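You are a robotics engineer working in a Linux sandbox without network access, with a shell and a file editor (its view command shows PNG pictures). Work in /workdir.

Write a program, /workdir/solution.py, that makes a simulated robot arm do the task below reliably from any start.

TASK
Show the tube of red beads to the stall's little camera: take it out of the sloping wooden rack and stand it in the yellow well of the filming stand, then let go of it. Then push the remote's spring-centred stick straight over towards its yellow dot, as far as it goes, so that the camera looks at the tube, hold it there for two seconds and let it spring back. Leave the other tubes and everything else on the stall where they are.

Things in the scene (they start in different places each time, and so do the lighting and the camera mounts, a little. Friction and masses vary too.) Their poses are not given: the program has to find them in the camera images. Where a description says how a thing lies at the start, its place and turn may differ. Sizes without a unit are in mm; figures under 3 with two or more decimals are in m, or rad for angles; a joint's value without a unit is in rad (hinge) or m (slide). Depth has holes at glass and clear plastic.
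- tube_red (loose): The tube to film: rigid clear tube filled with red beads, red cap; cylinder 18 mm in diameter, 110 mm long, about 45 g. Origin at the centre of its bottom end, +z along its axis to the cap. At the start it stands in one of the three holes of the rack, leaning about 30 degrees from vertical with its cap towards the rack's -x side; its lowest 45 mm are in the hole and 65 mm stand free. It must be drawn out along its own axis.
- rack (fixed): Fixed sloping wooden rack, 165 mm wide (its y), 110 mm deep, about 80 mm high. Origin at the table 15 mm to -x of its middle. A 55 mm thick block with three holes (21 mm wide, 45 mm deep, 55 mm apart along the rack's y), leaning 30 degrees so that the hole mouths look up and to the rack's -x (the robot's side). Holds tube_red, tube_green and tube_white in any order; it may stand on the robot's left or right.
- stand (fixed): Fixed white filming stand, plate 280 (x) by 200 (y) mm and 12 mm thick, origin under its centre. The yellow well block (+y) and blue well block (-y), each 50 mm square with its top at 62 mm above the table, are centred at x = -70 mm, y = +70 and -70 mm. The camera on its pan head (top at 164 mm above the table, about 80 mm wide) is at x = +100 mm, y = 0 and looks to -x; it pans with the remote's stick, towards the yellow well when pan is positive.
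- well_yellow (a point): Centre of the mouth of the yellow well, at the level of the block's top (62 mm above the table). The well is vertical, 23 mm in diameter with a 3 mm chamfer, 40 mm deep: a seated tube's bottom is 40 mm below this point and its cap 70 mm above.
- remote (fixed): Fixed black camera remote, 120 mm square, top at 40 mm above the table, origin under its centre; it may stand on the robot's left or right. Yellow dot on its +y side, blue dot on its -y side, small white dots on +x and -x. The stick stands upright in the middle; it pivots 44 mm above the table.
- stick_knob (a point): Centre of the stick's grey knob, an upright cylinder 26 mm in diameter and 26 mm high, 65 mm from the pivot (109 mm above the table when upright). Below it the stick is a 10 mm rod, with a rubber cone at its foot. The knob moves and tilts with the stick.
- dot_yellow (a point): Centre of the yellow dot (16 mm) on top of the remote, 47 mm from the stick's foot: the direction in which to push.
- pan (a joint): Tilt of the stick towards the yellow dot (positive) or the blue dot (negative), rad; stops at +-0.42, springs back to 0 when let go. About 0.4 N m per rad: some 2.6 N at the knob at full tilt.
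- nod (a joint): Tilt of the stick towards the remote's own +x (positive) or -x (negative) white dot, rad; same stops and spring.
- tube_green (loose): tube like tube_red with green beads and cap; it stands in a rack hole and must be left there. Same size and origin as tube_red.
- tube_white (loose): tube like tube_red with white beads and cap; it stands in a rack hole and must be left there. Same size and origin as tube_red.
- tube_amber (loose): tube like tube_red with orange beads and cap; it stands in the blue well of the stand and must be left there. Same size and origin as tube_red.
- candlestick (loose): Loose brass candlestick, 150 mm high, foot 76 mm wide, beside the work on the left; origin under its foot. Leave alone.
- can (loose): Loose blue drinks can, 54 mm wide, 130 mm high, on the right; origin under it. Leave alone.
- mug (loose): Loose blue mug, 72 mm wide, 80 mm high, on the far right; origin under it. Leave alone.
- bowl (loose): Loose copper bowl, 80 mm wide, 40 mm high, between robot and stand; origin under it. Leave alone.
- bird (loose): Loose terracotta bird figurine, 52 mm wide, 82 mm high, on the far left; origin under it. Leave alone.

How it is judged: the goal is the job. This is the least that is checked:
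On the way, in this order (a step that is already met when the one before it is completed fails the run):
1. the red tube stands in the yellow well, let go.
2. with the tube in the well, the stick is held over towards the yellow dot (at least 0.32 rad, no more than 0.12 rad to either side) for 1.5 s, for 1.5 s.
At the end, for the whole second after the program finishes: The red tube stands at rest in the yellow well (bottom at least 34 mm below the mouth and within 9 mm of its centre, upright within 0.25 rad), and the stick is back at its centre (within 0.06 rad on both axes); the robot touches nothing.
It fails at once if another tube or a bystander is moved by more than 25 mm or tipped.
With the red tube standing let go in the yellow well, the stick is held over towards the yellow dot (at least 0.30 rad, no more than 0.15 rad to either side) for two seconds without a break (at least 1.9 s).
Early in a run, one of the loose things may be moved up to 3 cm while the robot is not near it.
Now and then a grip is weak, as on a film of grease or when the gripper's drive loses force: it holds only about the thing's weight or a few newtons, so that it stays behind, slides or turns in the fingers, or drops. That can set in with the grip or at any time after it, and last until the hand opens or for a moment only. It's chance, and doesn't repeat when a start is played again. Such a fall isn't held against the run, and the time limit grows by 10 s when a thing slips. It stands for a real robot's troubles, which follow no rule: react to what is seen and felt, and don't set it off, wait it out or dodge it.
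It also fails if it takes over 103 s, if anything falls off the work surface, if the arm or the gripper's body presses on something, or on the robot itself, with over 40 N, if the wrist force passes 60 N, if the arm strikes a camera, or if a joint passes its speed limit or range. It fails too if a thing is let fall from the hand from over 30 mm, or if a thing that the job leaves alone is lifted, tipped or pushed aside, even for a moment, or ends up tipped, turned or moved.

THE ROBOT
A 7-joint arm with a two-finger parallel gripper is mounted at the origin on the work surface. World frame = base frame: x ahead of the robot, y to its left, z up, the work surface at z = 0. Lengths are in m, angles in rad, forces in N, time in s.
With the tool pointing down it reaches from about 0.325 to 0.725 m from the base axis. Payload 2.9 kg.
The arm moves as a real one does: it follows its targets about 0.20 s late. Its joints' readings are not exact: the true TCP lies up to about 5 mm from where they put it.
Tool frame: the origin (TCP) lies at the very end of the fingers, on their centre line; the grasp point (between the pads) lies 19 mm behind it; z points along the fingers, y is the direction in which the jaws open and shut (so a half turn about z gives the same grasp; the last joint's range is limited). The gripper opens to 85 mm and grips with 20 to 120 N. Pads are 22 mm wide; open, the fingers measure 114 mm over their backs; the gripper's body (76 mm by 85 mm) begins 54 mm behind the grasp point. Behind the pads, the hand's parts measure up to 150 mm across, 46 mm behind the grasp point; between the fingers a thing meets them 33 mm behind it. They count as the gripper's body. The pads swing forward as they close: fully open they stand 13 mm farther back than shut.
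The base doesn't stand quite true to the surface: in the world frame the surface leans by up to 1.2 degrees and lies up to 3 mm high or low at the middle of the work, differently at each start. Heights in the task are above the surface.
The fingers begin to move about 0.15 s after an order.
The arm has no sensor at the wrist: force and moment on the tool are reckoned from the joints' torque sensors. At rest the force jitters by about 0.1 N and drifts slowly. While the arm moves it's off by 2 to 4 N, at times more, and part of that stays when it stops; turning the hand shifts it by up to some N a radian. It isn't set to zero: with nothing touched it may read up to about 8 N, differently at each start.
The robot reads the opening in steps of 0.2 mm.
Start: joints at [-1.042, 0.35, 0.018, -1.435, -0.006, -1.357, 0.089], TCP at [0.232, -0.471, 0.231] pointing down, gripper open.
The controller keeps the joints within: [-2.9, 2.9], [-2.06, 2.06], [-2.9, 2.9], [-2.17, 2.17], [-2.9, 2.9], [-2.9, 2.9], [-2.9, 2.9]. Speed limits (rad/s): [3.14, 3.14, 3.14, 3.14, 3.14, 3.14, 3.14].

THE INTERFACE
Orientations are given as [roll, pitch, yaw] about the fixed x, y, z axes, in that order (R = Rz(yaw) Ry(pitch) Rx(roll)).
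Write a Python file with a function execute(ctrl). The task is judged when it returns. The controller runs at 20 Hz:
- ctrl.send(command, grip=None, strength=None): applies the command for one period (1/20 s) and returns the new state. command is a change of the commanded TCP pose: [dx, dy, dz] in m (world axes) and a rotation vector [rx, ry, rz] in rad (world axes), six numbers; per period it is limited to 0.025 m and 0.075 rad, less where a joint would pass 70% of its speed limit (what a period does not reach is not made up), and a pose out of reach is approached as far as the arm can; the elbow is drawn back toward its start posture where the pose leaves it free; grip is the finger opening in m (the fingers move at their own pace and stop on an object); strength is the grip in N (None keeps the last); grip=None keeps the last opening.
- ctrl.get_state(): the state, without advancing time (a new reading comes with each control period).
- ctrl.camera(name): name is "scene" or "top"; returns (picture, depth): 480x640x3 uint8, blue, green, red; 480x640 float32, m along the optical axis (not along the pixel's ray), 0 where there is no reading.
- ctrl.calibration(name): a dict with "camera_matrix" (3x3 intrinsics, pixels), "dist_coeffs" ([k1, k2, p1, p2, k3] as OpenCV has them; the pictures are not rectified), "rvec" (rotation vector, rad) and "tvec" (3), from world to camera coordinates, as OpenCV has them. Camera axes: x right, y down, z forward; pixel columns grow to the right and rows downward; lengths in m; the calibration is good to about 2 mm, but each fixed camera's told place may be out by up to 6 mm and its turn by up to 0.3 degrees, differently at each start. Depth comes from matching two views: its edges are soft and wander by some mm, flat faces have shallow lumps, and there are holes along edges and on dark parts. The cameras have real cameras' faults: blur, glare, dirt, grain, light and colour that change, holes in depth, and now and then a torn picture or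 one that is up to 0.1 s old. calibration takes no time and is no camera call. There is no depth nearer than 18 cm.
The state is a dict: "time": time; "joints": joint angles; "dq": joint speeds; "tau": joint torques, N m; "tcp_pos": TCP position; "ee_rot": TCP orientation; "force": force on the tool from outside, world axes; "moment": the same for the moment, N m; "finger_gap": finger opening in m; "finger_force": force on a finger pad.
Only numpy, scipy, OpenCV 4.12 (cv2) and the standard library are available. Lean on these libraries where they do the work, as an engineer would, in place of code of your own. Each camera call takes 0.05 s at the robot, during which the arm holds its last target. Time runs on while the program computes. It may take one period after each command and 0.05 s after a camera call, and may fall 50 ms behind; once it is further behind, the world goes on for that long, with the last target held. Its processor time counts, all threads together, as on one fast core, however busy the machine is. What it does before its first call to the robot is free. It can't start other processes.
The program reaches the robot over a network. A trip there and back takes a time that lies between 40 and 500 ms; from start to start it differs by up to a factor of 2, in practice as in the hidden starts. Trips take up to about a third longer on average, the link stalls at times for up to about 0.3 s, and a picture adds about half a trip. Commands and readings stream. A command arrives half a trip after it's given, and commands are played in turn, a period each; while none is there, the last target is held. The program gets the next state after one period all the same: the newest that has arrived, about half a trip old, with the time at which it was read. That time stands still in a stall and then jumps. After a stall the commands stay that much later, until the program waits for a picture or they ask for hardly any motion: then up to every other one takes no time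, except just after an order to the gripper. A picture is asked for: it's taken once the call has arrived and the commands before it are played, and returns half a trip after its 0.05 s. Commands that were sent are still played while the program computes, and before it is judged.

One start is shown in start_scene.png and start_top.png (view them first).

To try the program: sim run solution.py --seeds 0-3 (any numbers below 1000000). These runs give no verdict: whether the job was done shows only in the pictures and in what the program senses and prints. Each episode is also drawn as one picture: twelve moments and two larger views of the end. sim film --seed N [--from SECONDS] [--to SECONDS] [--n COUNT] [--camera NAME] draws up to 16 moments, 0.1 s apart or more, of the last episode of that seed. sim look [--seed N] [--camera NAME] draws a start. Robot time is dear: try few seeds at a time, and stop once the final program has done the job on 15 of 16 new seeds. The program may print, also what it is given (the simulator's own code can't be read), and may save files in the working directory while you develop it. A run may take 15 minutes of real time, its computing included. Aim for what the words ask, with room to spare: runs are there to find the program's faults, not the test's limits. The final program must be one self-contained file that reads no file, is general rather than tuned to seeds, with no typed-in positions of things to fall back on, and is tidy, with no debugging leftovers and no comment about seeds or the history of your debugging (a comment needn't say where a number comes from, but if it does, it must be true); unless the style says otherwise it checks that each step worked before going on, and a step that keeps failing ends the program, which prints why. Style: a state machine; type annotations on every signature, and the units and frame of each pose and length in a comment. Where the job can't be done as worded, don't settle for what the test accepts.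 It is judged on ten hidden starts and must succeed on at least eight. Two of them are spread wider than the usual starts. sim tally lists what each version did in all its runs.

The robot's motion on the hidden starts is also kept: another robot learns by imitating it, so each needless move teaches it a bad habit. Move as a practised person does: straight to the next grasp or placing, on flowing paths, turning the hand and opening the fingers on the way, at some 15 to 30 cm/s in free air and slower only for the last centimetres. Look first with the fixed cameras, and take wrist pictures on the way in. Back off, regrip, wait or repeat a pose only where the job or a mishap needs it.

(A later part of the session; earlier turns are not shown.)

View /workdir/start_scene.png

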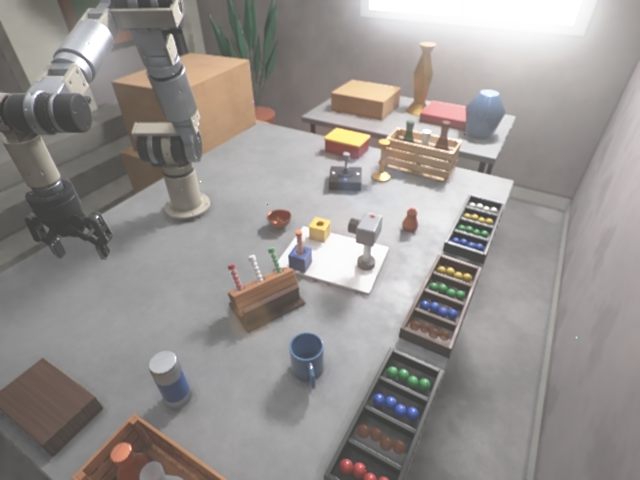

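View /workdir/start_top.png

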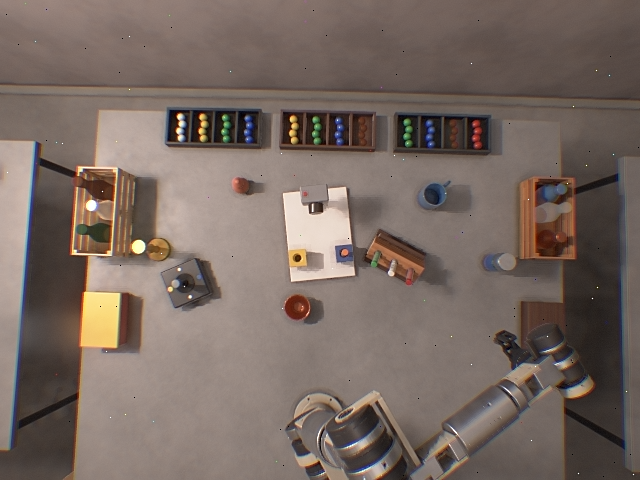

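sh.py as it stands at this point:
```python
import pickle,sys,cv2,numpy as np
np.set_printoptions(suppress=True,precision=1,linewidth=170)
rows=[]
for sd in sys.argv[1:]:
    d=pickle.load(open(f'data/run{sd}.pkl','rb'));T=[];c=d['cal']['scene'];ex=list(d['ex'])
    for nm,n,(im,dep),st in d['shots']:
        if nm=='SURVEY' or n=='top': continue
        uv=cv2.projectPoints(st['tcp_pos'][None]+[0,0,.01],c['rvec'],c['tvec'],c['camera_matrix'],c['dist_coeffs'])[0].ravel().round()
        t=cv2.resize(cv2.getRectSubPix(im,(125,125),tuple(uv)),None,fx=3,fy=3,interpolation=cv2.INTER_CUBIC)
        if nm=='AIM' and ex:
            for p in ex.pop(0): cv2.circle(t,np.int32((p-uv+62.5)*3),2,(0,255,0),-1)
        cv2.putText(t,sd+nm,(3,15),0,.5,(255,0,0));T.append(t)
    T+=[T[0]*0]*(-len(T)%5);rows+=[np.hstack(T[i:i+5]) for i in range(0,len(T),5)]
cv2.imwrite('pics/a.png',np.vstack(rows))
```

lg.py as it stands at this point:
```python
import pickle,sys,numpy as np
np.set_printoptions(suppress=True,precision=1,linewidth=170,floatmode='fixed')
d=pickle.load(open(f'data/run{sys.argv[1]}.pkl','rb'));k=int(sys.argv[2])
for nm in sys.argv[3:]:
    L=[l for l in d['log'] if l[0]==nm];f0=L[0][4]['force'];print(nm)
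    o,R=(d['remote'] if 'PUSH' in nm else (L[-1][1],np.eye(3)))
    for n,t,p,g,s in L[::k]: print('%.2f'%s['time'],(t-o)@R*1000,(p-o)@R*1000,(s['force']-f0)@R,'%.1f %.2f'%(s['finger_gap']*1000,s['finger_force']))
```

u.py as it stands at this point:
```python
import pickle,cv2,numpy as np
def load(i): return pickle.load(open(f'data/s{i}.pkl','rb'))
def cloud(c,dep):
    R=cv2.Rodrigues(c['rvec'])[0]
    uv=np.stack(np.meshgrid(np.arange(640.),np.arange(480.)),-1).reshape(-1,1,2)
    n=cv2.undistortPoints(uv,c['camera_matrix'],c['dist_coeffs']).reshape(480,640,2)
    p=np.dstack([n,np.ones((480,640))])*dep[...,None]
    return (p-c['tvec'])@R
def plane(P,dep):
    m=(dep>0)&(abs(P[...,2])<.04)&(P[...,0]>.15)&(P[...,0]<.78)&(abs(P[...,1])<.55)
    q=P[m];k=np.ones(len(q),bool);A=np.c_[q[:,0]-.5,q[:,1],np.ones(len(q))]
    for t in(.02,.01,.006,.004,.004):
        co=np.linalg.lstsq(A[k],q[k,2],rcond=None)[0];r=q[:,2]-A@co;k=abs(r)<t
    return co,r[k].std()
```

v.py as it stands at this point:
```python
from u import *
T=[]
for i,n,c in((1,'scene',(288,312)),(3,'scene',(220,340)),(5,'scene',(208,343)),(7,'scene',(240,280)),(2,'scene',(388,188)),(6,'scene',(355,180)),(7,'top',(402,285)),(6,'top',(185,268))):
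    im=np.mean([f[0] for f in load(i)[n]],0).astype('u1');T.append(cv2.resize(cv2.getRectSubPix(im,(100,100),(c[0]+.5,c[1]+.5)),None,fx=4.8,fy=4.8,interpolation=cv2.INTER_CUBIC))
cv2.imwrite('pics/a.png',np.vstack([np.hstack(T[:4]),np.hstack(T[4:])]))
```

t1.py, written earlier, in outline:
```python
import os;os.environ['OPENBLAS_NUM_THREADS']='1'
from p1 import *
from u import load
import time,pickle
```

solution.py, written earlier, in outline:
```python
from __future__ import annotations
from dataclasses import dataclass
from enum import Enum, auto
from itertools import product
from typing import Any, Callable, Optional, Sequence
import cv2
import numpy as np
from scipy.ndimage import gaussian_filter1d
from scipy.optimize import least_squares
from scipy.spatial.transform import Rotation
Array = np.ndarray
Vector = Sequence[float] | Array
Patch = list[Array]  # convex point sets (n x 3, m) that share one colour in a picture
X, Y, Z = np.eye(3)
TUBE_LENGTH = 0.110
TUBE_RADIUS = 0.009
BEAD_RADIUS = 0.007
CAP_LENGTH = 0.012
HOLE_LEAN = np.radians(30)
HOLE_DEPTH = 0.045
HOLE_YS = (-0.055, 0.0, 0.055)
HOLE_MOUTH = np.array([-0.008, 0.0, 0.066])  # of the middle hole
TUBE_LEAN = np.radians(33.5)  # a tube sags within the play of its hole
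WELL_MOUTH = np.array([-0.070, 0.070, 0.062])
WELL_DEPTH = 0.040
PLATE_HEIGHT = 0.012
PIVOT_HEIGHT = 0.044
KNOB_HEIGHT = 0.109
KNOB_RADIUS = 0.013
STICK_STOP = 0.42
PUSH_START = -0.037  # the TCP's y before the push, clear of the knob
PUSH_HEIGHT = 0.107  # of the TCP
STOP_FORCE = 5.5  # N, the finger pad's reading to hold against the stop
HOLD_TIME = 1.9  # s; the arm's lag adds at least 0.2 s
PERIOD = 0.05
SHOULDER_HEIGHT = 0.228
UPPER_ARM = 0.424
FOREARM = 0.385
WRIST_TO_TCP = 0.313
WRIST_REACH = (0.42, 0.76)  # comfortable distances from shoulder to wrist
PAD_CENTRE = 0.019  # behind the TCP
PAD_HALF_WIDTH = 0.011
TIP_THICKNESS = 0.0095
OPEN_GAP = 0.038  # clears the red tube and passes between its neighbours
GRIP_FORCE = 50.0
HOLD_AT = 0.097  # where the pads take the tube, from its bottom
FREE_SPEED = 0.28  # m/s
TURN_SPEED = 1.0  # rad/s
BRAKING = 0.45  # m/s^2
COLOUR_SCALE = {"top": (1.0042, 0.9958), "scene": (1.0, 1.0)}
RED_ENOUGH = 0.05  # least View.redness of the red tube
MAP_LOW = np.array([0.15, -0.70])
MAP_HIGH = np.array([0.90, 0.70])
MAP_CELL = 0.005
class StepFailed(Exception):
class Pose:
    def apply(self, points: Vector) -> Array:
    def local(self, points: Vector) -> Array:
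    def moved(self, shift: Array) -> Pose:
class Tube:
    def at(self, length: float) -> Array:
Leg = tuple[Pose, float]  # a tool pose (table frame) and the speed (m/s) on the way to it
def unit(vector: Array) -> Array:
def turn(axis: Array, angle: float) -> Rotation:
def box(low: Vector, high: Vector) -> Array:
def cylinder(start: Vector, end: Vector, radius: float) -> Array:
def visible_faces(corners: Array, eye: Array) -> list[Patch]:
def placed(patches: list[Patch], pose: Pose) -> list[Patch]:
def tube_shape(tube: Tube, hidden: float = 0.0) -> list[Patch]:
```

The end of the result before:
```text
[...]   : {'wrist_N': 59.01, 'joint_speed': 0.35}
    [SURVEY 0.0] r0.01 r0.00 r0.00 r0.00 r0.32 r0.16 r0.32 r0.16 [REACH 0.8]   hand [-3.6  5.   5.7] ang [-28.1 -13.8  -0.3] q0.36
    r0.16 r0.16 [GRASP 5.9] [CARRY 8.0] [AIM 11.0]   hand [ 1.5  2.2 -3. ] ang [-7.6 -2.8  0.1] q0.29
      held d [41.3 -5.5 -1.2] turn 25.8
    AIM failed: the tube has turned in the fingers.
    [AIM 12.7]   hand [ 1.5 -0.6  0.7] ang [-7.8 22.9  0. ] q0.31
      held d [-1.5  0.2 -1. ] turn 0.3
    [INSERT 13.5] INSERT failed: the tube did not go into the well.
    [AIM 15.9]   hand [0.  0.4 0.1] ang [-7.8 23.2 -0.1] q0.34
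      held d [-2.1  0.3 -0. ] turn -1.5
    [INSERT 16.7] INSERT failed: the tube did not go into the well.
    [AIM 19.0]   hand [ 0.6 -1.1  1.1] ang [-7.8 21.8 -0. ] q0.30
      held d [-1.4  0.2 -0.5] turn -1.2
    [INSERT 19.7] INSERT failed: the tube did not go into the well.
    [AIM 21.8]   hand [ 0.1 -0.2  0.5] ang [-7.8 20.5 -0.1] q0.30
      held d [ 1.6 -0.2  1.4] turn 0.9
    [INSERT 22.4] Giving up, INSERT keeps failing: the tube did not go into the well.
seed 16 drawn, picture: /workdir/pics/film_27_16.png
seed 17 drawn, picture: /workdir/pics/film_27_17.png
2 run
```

```bash
cd /workdir; python3 sh.py 17 16; python3 lg.py 17 3 INSERT; cat > v.py <<'E'
from u import *
T=[]
for sd,k in((12,0),(12,1),(13,0),(14,0),(15,0),(15,1)):
    d=pickle.load(open(f'data/run{sd}.pkl','rb'));T.append(cv2.resize([s for s in d['shots'] if s[:2]==('RECOVER','top')][k][2][0][90:440,40:600],None,fx=1.7,fy=1.7))
cv2.imwrite('pics/b.png',np.vstack([np.hstack(T[i:i+2]) for i in(0,2,4)]))
E
python3 v.py
```

View /workdir/pics/a.png

View /workdir/pics/b.png

```text
INSERT
13.57 [ 0.1 -0.5 10.6] [ 0.2 -0.6 10.3] [0.0 0.0 0.0] 16.9 48.75
13.70 [-0.1 -0.2  9.9] [ 0.2 -0.5 10.3] [-0.0 -0.0 -0.1] 16.9 48.75
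13.88 [-1.4  1.7  5.5] [ 0.2 -0.7 10.3] [-0.3 -0.2 -0.1] 16.9 48.75
14.03 [-3.7  5.2 -3.3] [ 0.4 -0.7 10.3] [-0.3 -0.1 -0.1] 16.9 48.75
14.18 [ -5.2   7.5 -12.3] [-0.2  0.7  6.9] [-0.0  0.1  0.4] 16.9 48.75
14.33 [ -5.5   7.9 -19.1] [-2.5  2.5 -0.3] [-0.0  0.2  0.4] 16.9 48.75
14.48 [ -5.5   7.9 -23.7] [-4.4  4.9 -9.5] [0.1 1.6 0.7] 16.9 48.75
14.63 [ -5.5   7.9 -27.6] [ -5.2   6.2 -17.0] [0.6 0.6 0.3] 16.9 48.75
14.78 [ -5.5   7.9 -31.5] [ -5.4   7.2 -22.3] [ 0.8  2.4 -0.0] 16.9 48.75
14.93 [ -5.5   7.9 -36.8] [ -5.5   8.1 -26.2] [0.6 2.1 7.7] 16.9 49.53
15.08 [ -5.5   7.9 -41.2] [ -5.5   7.9 -26.5] [ 2.1  2.2 20.9] 16.9 50.89
15.23 [ -5.5   7.9 -39.2] [ -5.3   7.7 -26.8] [ 2.6  3.2 39.1] 16.9 52.74
15.38 [ -5.5   7.9 -30.4] [ -3.9   7.4 -27.2] [-1.8  3.1 50.0] 16.9 53.62
15.51 [ -5.5   7.9 -16.5] [ -3.7   7.2 -27.5] [-2.1  3.5 56.2] 16.9 54.32
15.68 [-5.5  7.9 -4.5] [ -3.3   7.0 -27.5] [ 0.2  3.0 46.8] 16.9 53.29
15.83 [-5.5  7.9  0.5] [ -5.3   7.2 -26.7] [ 2.5  1.7 12.0] 16.9 49.93
16.79 [-5.5  8.1  1.2] [-5.5  7.5  1.3] [0.3 2.3 1.2] 16.9 48.77
16.94 [-5.2  7.7  0.7] [-5.5  7.5  1.4] [0.3 2.3 1.3] 16.9 48.77
17.09 [-3.3  5.1 -2.8] [-5.5  7.4  1.4] [0.2 2.4 1.3] 16.9 48.77
17.24 [-0.5  1.4 -9.8] [-5.3  6.7  1.3] [-0.3  2.2  1.3] 16.9 48.77
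17.39 [  0.6   0.0 -16.9] [-0.7  4.5 -0.8] [0.1 2.8 0.8] 16.9 48.77
17.54 [  0.6  -0.1 -22.3] [ 1.0  2.2 -5.8] [-0.4  3.1  1.2] 16.9 48.77
17.68 [  0.6  -0.1 -26.3] [  1.2   0.9 -12.9] [-1.3  4.0  0.7] 16.9 48.78
17.83 [  0.6  -0.1 -30.1] [  1.0   0.2 -19.9] [-0.6  3.1  0.4] 16.9 48.77
17.99 [  0.6  -0.1 -34.7] [  0.8  -0.3 -25.0] [-1.2  3.3  0.8] 16.9 48.77
18.14 [  0.6  -0.1 -41.1] [  0.5  -0.7 -26.1] [ 0.1  4.7 20.2] 16.9 50.55
18.28 [  0.6  -0.1 -40.2] [  0.6  -0.8 -26.5] [-0.9  6.2 43.6] 16.9 52.82
18.44 [  0.6  -0.1 -34.0] [  1.9  -0.9 -26.7] [-6.3  6.6 56.6] 16.9 53.78
18.59 [  0.6  -0.1 -21.1] [  1.9  -0.9 -26.8] [-6.5  6.8 60.0] 16.9 54.12
18.73 [ 0.6 -0.1 -7.7] [  1.8  -1.0 -26.7] [-5.2  7.4 50.5] 16.9 53.24
18.89 [ 0.6 -0.1 -0.5] [ -0.1  -1.8 -25.8] [0.7 3.0 0.8] 16.9 48.73
19.02 [ 0.6 -0.1  0.9] [ -2.0  -2.2 -17.2] [-0.1  3.1 -0.3] 16.9 48.73
19.81 [ 1.2 -1.3  1.8] [ 1.2 -1.8  2.2] [-0.7  2.7 -0.7] 16.9 48.79
19.93 [ 1.0 -1.0 -1.1] [ 1.2 -1.7  2.2] [-0.8  2.7 -0.7] 16.9 48.79
20.12 [ 0.6 -0.4 -8.6] [ 1.3 -1.9  2.4] [-1.2  2.6 -0.8] 16.9 48.79
20.27 [  0.4  -0.1 -16.3] [ 2.9 -1.9 -0.1] [-1.2  2.3 -0.0] 16.9 48.80
20.38 [  0.4  -0.1 -21.8] [ 2.0 -1.3 -5.4] [-0.5  2.7  0.0] 16.9 48.80
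20.57 [  0.4  -0.1 -25.8] [  1.4  -0.2 -13.3] [-0.1  2.3  0.1] 16.9 48.80
20.70 [  0.4  -0.1 -29.6] [  1.3  -0.3 -17.4] [0.2 2.9 0.1] 16.9 48.80
20.87 [  0.4  -0.1 -34.2] [  0.9  -0.4 -23.7] [-0.4  3.4  0.3] 16.9 48.80
21.02 [  0.4  -0.1 -38.1] [  0.5  -0.5 -25.4] [ 0.4  4.3 22.0] 16.9 50.70
21.15 [  0.4  -0.1 -36.1] [  0.6  -0.5 -25.7] [-1.1  5.2 44.5] 16.9 52.93
21.30 [  0.4  -0.1 -27.3] [  1.4  -0.6 -25.8] [-4.7  5.4 51.4] 16.9 53.47
21.47 [  0.4  -0.1 -13.6] [  1.5  -0.6 -25.8] [-4.7  5.4 51.3] 16.9 53.48
21.59 [ 0.4 -0.1 -2.6] [  0.2  -0.5 -25.7] [ 1.4  4.6 33.1] 16.9 52.10
21.76 [ 0.4 -0.1  1.1] [ -2.4  -0.7 -21.4] [-0.3  2.5 -1.0] 16.9 48.74
22.52 [ 0.5 -0.4  1.8] [ 0.5 -0.9  1.9] [-0.1  2.0 -0.3] 16.9 48.77
22.68 [ 0.4 -0.3  0.1] [ 0.5 -0.9  2.0] [-0.2  2.0 -0.2] 16.9 48.77
22.80 [ 0.2 -0.2 -6.2] [ 0.5 -0.9  2.0] [-0.2  2.0 -0.2] 16.9 48.77
22.97 [  0.0  -0.0 -14.6] [ 0.5 -0.8  2.0] [-0.2  1.9 -0.2] 16.9 48.77
23.10 [  0.0   0.0 -21.1] [ 1.4 -0.7 -0.3] [-0.5  2.0  0.8] 16.9 48.77
23.27 [  0.0  -0.0 -25.5] [  1.9  -0.7 -10.2] [0.6 1.7 0.6] 16.9 48.75
23.43 [  0.0  -0.0 -29.3] [  0.9  -0.7 -18.5] [0.7 2.1 0.5] 16.9 48.73
23.57 [  0.0   0.0 -33.4] [  0.5  -0.7 -23.4] [0.9 2.0 1.0] 16.9 48.73
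23.73 [  0.0  -0.0 -36.8] [  0.2  -0.8 -24.8] [ 2.2  2.6 22.8] 16.9 50.71
23.88 [  0.0  -0.0 -34.8] [  0.2  -0.8 -25.2] [ 0.6  3.3 44.4] 16.9 52.73
24.00 [  0.0  -0.0 -26.0] [  0.9  -0.9 -25.3] [-2.2  3.3 50.1] 16.9 53.26
24.16 [  0.0  -0.0 -12.6] [  0.9  -0.9 -25.3] [-2.4  3.4 50.2] 16.9 53.29
24.32 [ 0.0 -0.0 -2.9] [ -0.1  -0.8 -25.0] [ 3.5  2.3 22.7] 16.9 50.94
24.45 [ 0.0 -0.0 -0.1] [ -2.4  -0.6 -22.5] [ 1.1  0.9 -0.3] 16.9 48.81
Traceback (most recent call last):
  File "/workdir/sh.py", line 5, in <module>
    d=pickle.load(open(f'data/run{sd}.pkl','rb'));T=[];c=d['cal']['scene'];ex=list(d['ex'])
                  ~~~~^^^^^^^^^^^^^^^^^^^^^^^^^^
FileNotFoundError: [Errno 2] No such file or directory: 'data/run16.pkl'
Traceback (most recent call last):
  File "/workdir/v.py", line 4, in <module>
    d=pickle.load(open(f'data/run{sd}.pkl','rb'));T.append(cv2.resize([s for s in d['shots'] if s[:2]==('RECOVER','top')][k][2][0][90:440,40:600],None,fx=1.7,fy=1.7))
                  ~~~~^^^^^^^^^^^^^^^^^^^^^^^^^^
FileNotFoundError: [Errno 2] No such file or directory: 'data/run12.pkl'
```

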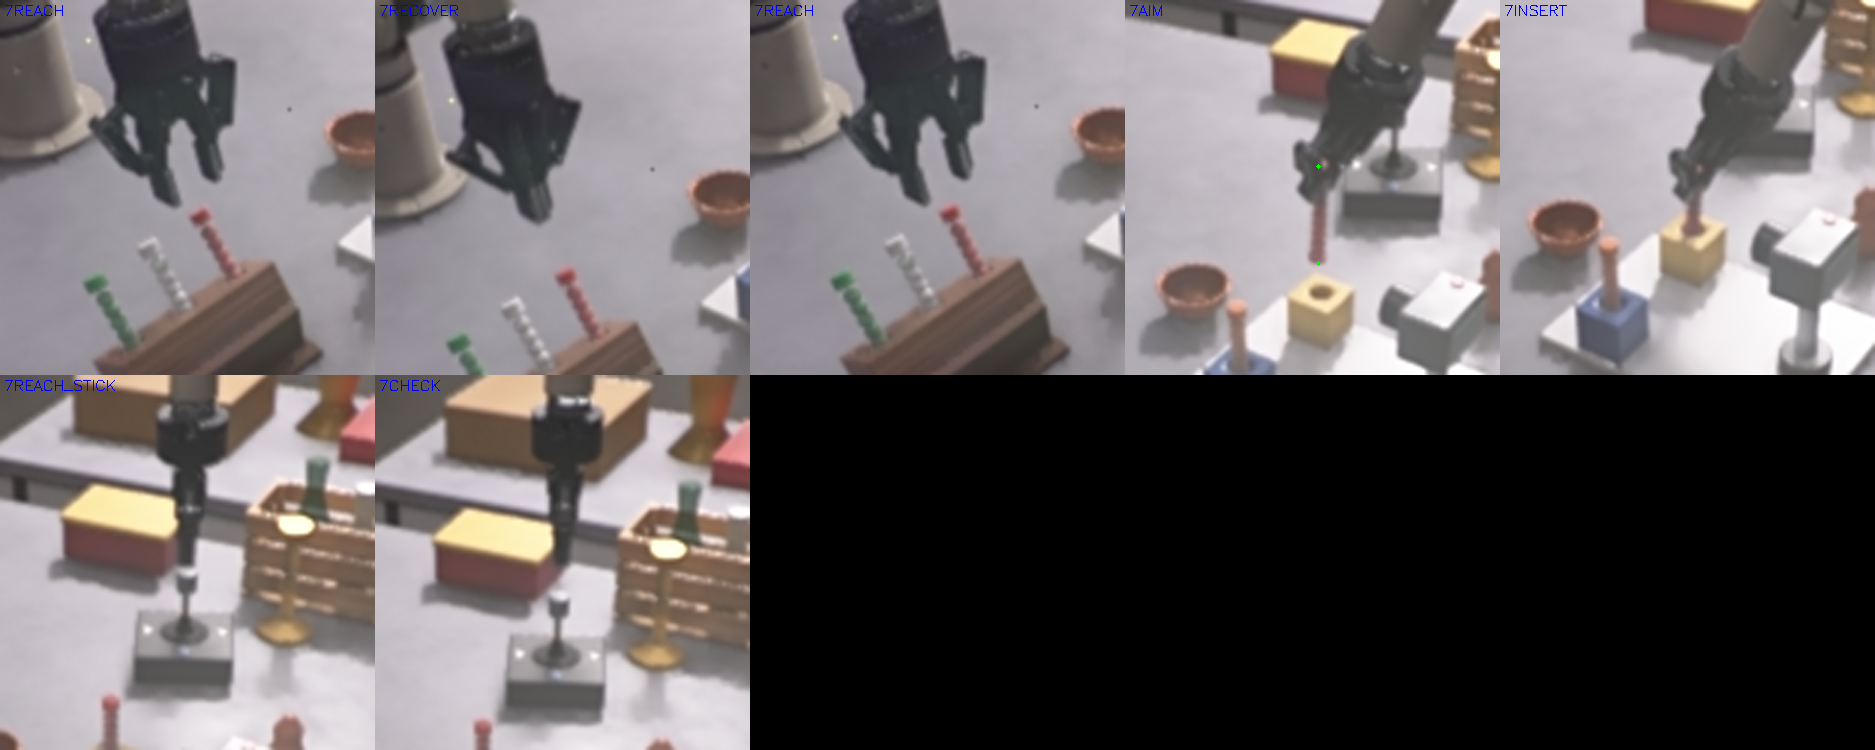

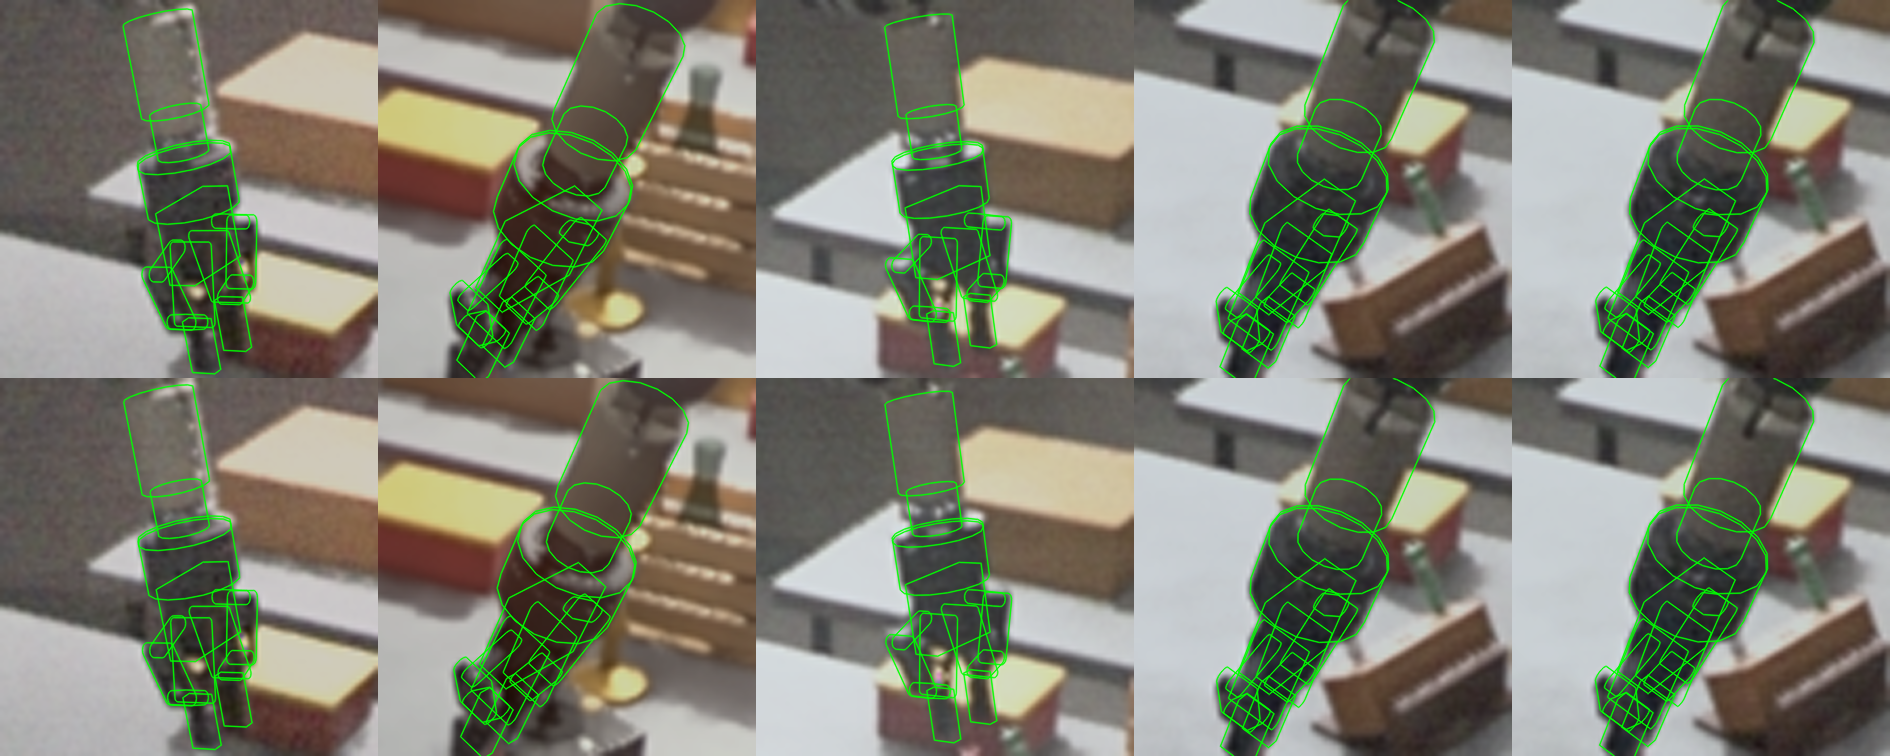

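```bash
cd /workdir; cat > v.py <<'E'
from t1 import overlay
from solution import *
import pickle
T=[]
for sd,k in((13,0),(15,0)):
    d=pickle.load(open(f'data/run{sd}.pkl','rb'));T.append(cv2.resize([s for s in d['shots'] if s[:2]==('RECOVER','top')][k][2][0][90:440,40:600],None,fx=1.7,fy=1.7))
d=pickle.load(open('data/run17.pkl','rb'));V=[View(Camera(s[1],d['cal'][s[1]]),*s[2]) for s in d['shots'][:2]]
for v in V:v.camera.level(v.depth)
st=survey_stall(*V);c=V[1].camera
U=[overlay(v,placed(stand_shape(st.stand.local(v.camera.pose.pos)),st.stand),119,4) for v in V]
for k in(1,2):
    s=[s for s in d['shots'] if s[0]=='AIM'][k];m=c.project(st.stand.apply(WELL_MOUTH));uv=m.round()-(0,15)
    t=cv2.resize(cv2.getRectSubPix(s[2][0],(68,68),tuple(uv+.5)),None,fx=7,fy=7,interpolation=cv2.INTER_CUBIC)
    for p in [*d['ex'][k],m]: cv2.circle(t,np.int32((p-uv-.5+34)*7),2,(0,255,0),-1)
    U.append(t)
cv2.imwrite('pics/b.png',np.vstack([np.hstack(T),np.hstack(U)]))
E
python3 v.py; sim film --seed 14 --from 7.5 --to 24 --n 12 --camera top;sim film --seed 12 --from 8.5 --to 13 --n 12 --camera top
```

View /workdir/pics/b.png

View /workdir/pics/film_25_14.png

```text
picture: /workdir/pics/part_0_14.png
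picture: /workdir/pics/part_1_12.png
```

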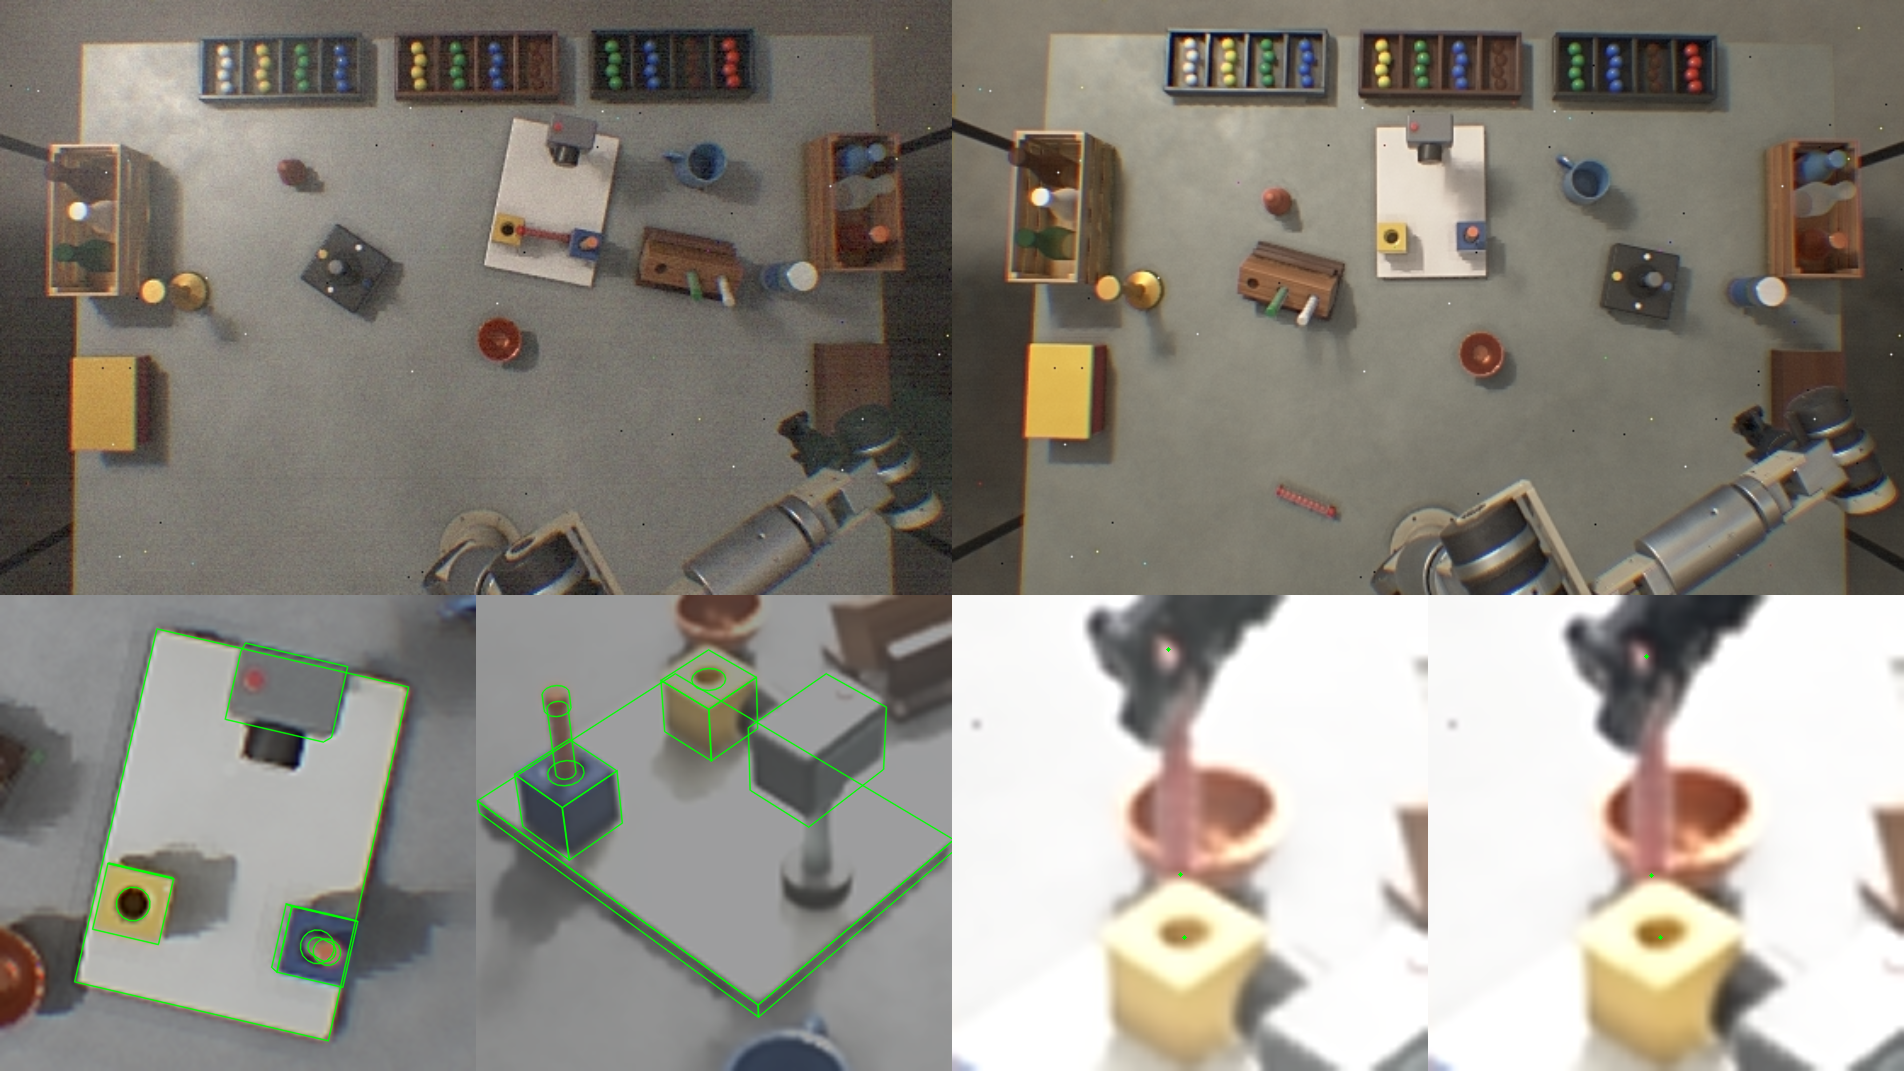

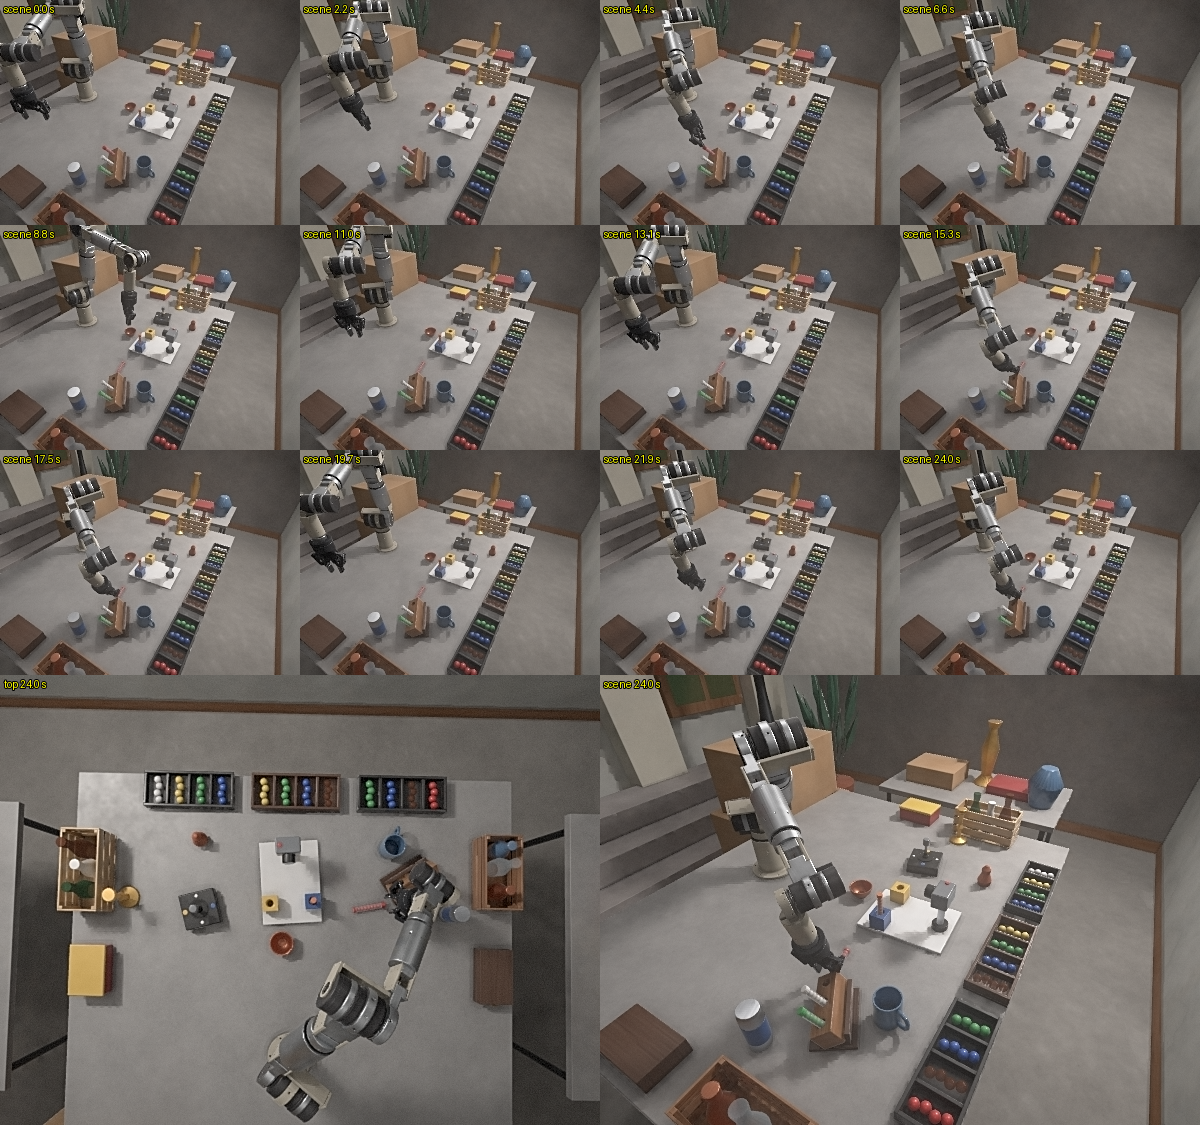

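```bash
cd /workdir; cat > t7.py <<'E'
import os;os.environ['OPENBLAS_NUM_THREADS']='1'
from solution import *
import pickle
np.set_printoptions(suppress=True,linewidth=190,precision=1,floatmode='fixed')
T=[]
for sd in(0,1,3,4,5,6,7,8,9,10,11,13,17):
    d=pickle.load(open(f'data/run{sd}.pkl','rb'));V=[View(Camera(s[1],d['cal'][s[1]]),*s[2]) for s in d['shots'][:2]]
    tl=[v.camera.level(v.depth) for v in V];p0=V[0].camera.pose.pos;st=survey_stall(*V);c=V[1].camera
    tilt=Rotation.concatenate(tl).mean();W=Pose(st.stand.pos-tilt.apply(st.stand.pos),tilt)
    q=c.cloud(V[1].depth);loc=st.stand.local(q);r=np.linalg.norm((q-st.seated.bottom)[:,:2],axis=1)
    pl=(abs(loc[:,0])<.13)&(abs(loc[:,1])<.09)&(abs(loc[:,2]-.012)<.01);tb=((abs(loc[:,0])>.15)|(abs(loc[:,1])>.11))&(r<.15)&(abs(q[:,2])<.01)
    print(sd,'reg',(V[0].camera.pose.pos-p0)[:2]*1e3,'plate %.1f table %.1f'%(np.median(q[pl,2])*1e3-12,np.median(q[tb,2])*1e3),end=' ')
    s_=unit((st.seated.bottom-c.pose.pos)*(1,1,0));B=np.array([np.cross(s_,Z),s_,Z])
    for nm,n,im,s in d['shots'][2:]:
        if nm not in('AIM','INSERT','REACH'):continue
        P=Pose(W.apply(s['tcp_pos']),tilt*Rotation.from_euler('xyz',s['ee_rot']));v=View(c,*im);sh=locate_hand(v,P,s['finger_gap']);print(nm[0],B@sh*1e3,end=' ')
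        if nm=='AIM':
            P=P.moved(sh);g=plan_grasp(st,st.racked,Pose(np.zeros(3),Rotation.from_euler('xyz',d['shots'][0][3]['ee_rot'])));h=holding(st.racked,g)
            if sd!=13:print('len%.1f'%((h.bottom-locate_held_tube(v,st,P,h).bottom)@h.axis*1e3),end=' ')
    print()
    if sd in(17,6):
      for s in (d['shots'][1],d['shots'][4],d['shots'][5]):
        dep=s[2][1];h=c.pose.apply(c.grid*dep[...,None])[...,2];im=cv2.applyColorMap(np.clip((h+.015)/.04*255,0,255).astype('u1'),cv2.COLORMAP_TURBO);im[dep==0]=0;T.append(im)
cv2.imwrite('pics/a.png',np.vstack([np.hstack(T[:3]),np.hstack(T[3:])]))
E
python3 t7.py
```

View /workdir/pics/a.png

```text
0 reg [-6.9 -2.2] plate -0.5 table -0.8 R [-2.8  3.6  4.9] A [1.0 3.3 0.6] len-0.1 I [0.6 4.2 1.5] 
1 reg [  8.1 -15.2] plate -0.1 table -0.8 R [ 2.9 -1.5 -0.9] A [ 2.2 -1.8  2.0] len4.0 I [ 2.8 -1.2  1.4] 
3 reg [-0.3 -0.3] plate -0.3 table 0.3 R [ 3.5  1.5 -1.0] A [0.5 2.4 3.1] len5.6 I [0.3 1.0 2.9] 
4 reg [ 0.8 -1.8] plate 0.4 table -0.4 R [-5.2  4.3 -0.9] A [-0.8  4.5  0.8] len5.3 I [-0.4  4.7  0.0] 
5 reg [  1.7 -10.2] plate 0.2 table -0.8 R [ 4.2 -2.5 -2.2] A [-1.7 -3.4 -1.3] len3.8 I [-1.0 -4.0  2.5] 
6 reg [2.4 3.0] plate -0.5 table 0.6 R [-3.3  6.1 -0.5] A [3.8 3.3 3.7] len9.1 A [2.9 2.9 2.4] len10.3 I [3.1 4.8 0.5] 
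7 reg [1.2 0.5] plate -0.3 table 1.0 R [ 1.1  4.0 -3.3] R [ 1.5  4.6 -3.1] A [2.0 3.8 0.9] len6.0 I [2.3 2.7 1.3] 
8 reg [ 8.5 -3.2] plate -1.4 table -0.0 R [ 0.4 -4.4  2.6] A [ 7.6 -1.4  1.9] len0.6 A [ 7.9 -1.7  2.4] len0.8 I [ 7.8 -1.4  2.1] 
9 reg [-11.0   1.7] plate -0.8 table 0.6 R [2.3 8.9 2.0] A [-1.0  8.3  6.2] len2.6 I [0.0 9.4 5.5] 
10 reg [4.6 1.2] plate -0.4 table -0.1 R [2.8 0.7 2.0] R [2.9 2.7 1.7] A [6.0 2.1 3.0] len5.1 I [6.7 2.9 3.5] 
11 reg [ 1.4 -4.3] plate -1.0 table -0.7 R [-8.6  2.8  3.4] A [-2.6  4.0  5.0] len5.3 I [-4.0  2.7  5.0] 
13 reg [-7.4 -2.4] plate -0.4 table -0.1 R [-0.2  6.4  2.7] R [-0.3  7.2  0.8] R [-0.3  7.2  0.5] A [-0.4  7.1  6.1] A [-1.7  6.2  5.1] I [-1.6  6.2  5.6] 
17 reg [ 9.2 -7.5] plate 0.3 table 0.1 R [-0.2  6.1  5.7] A [2.5 6.7 2.9] len-4.1 A [3.2 5.2 4.1] len-2.4 A [3.5 5.8 3.6] len-2.6 A [3.3 4.4 4.8] len-2.3 A [3.4 4.4 5.0] len-3.9
```

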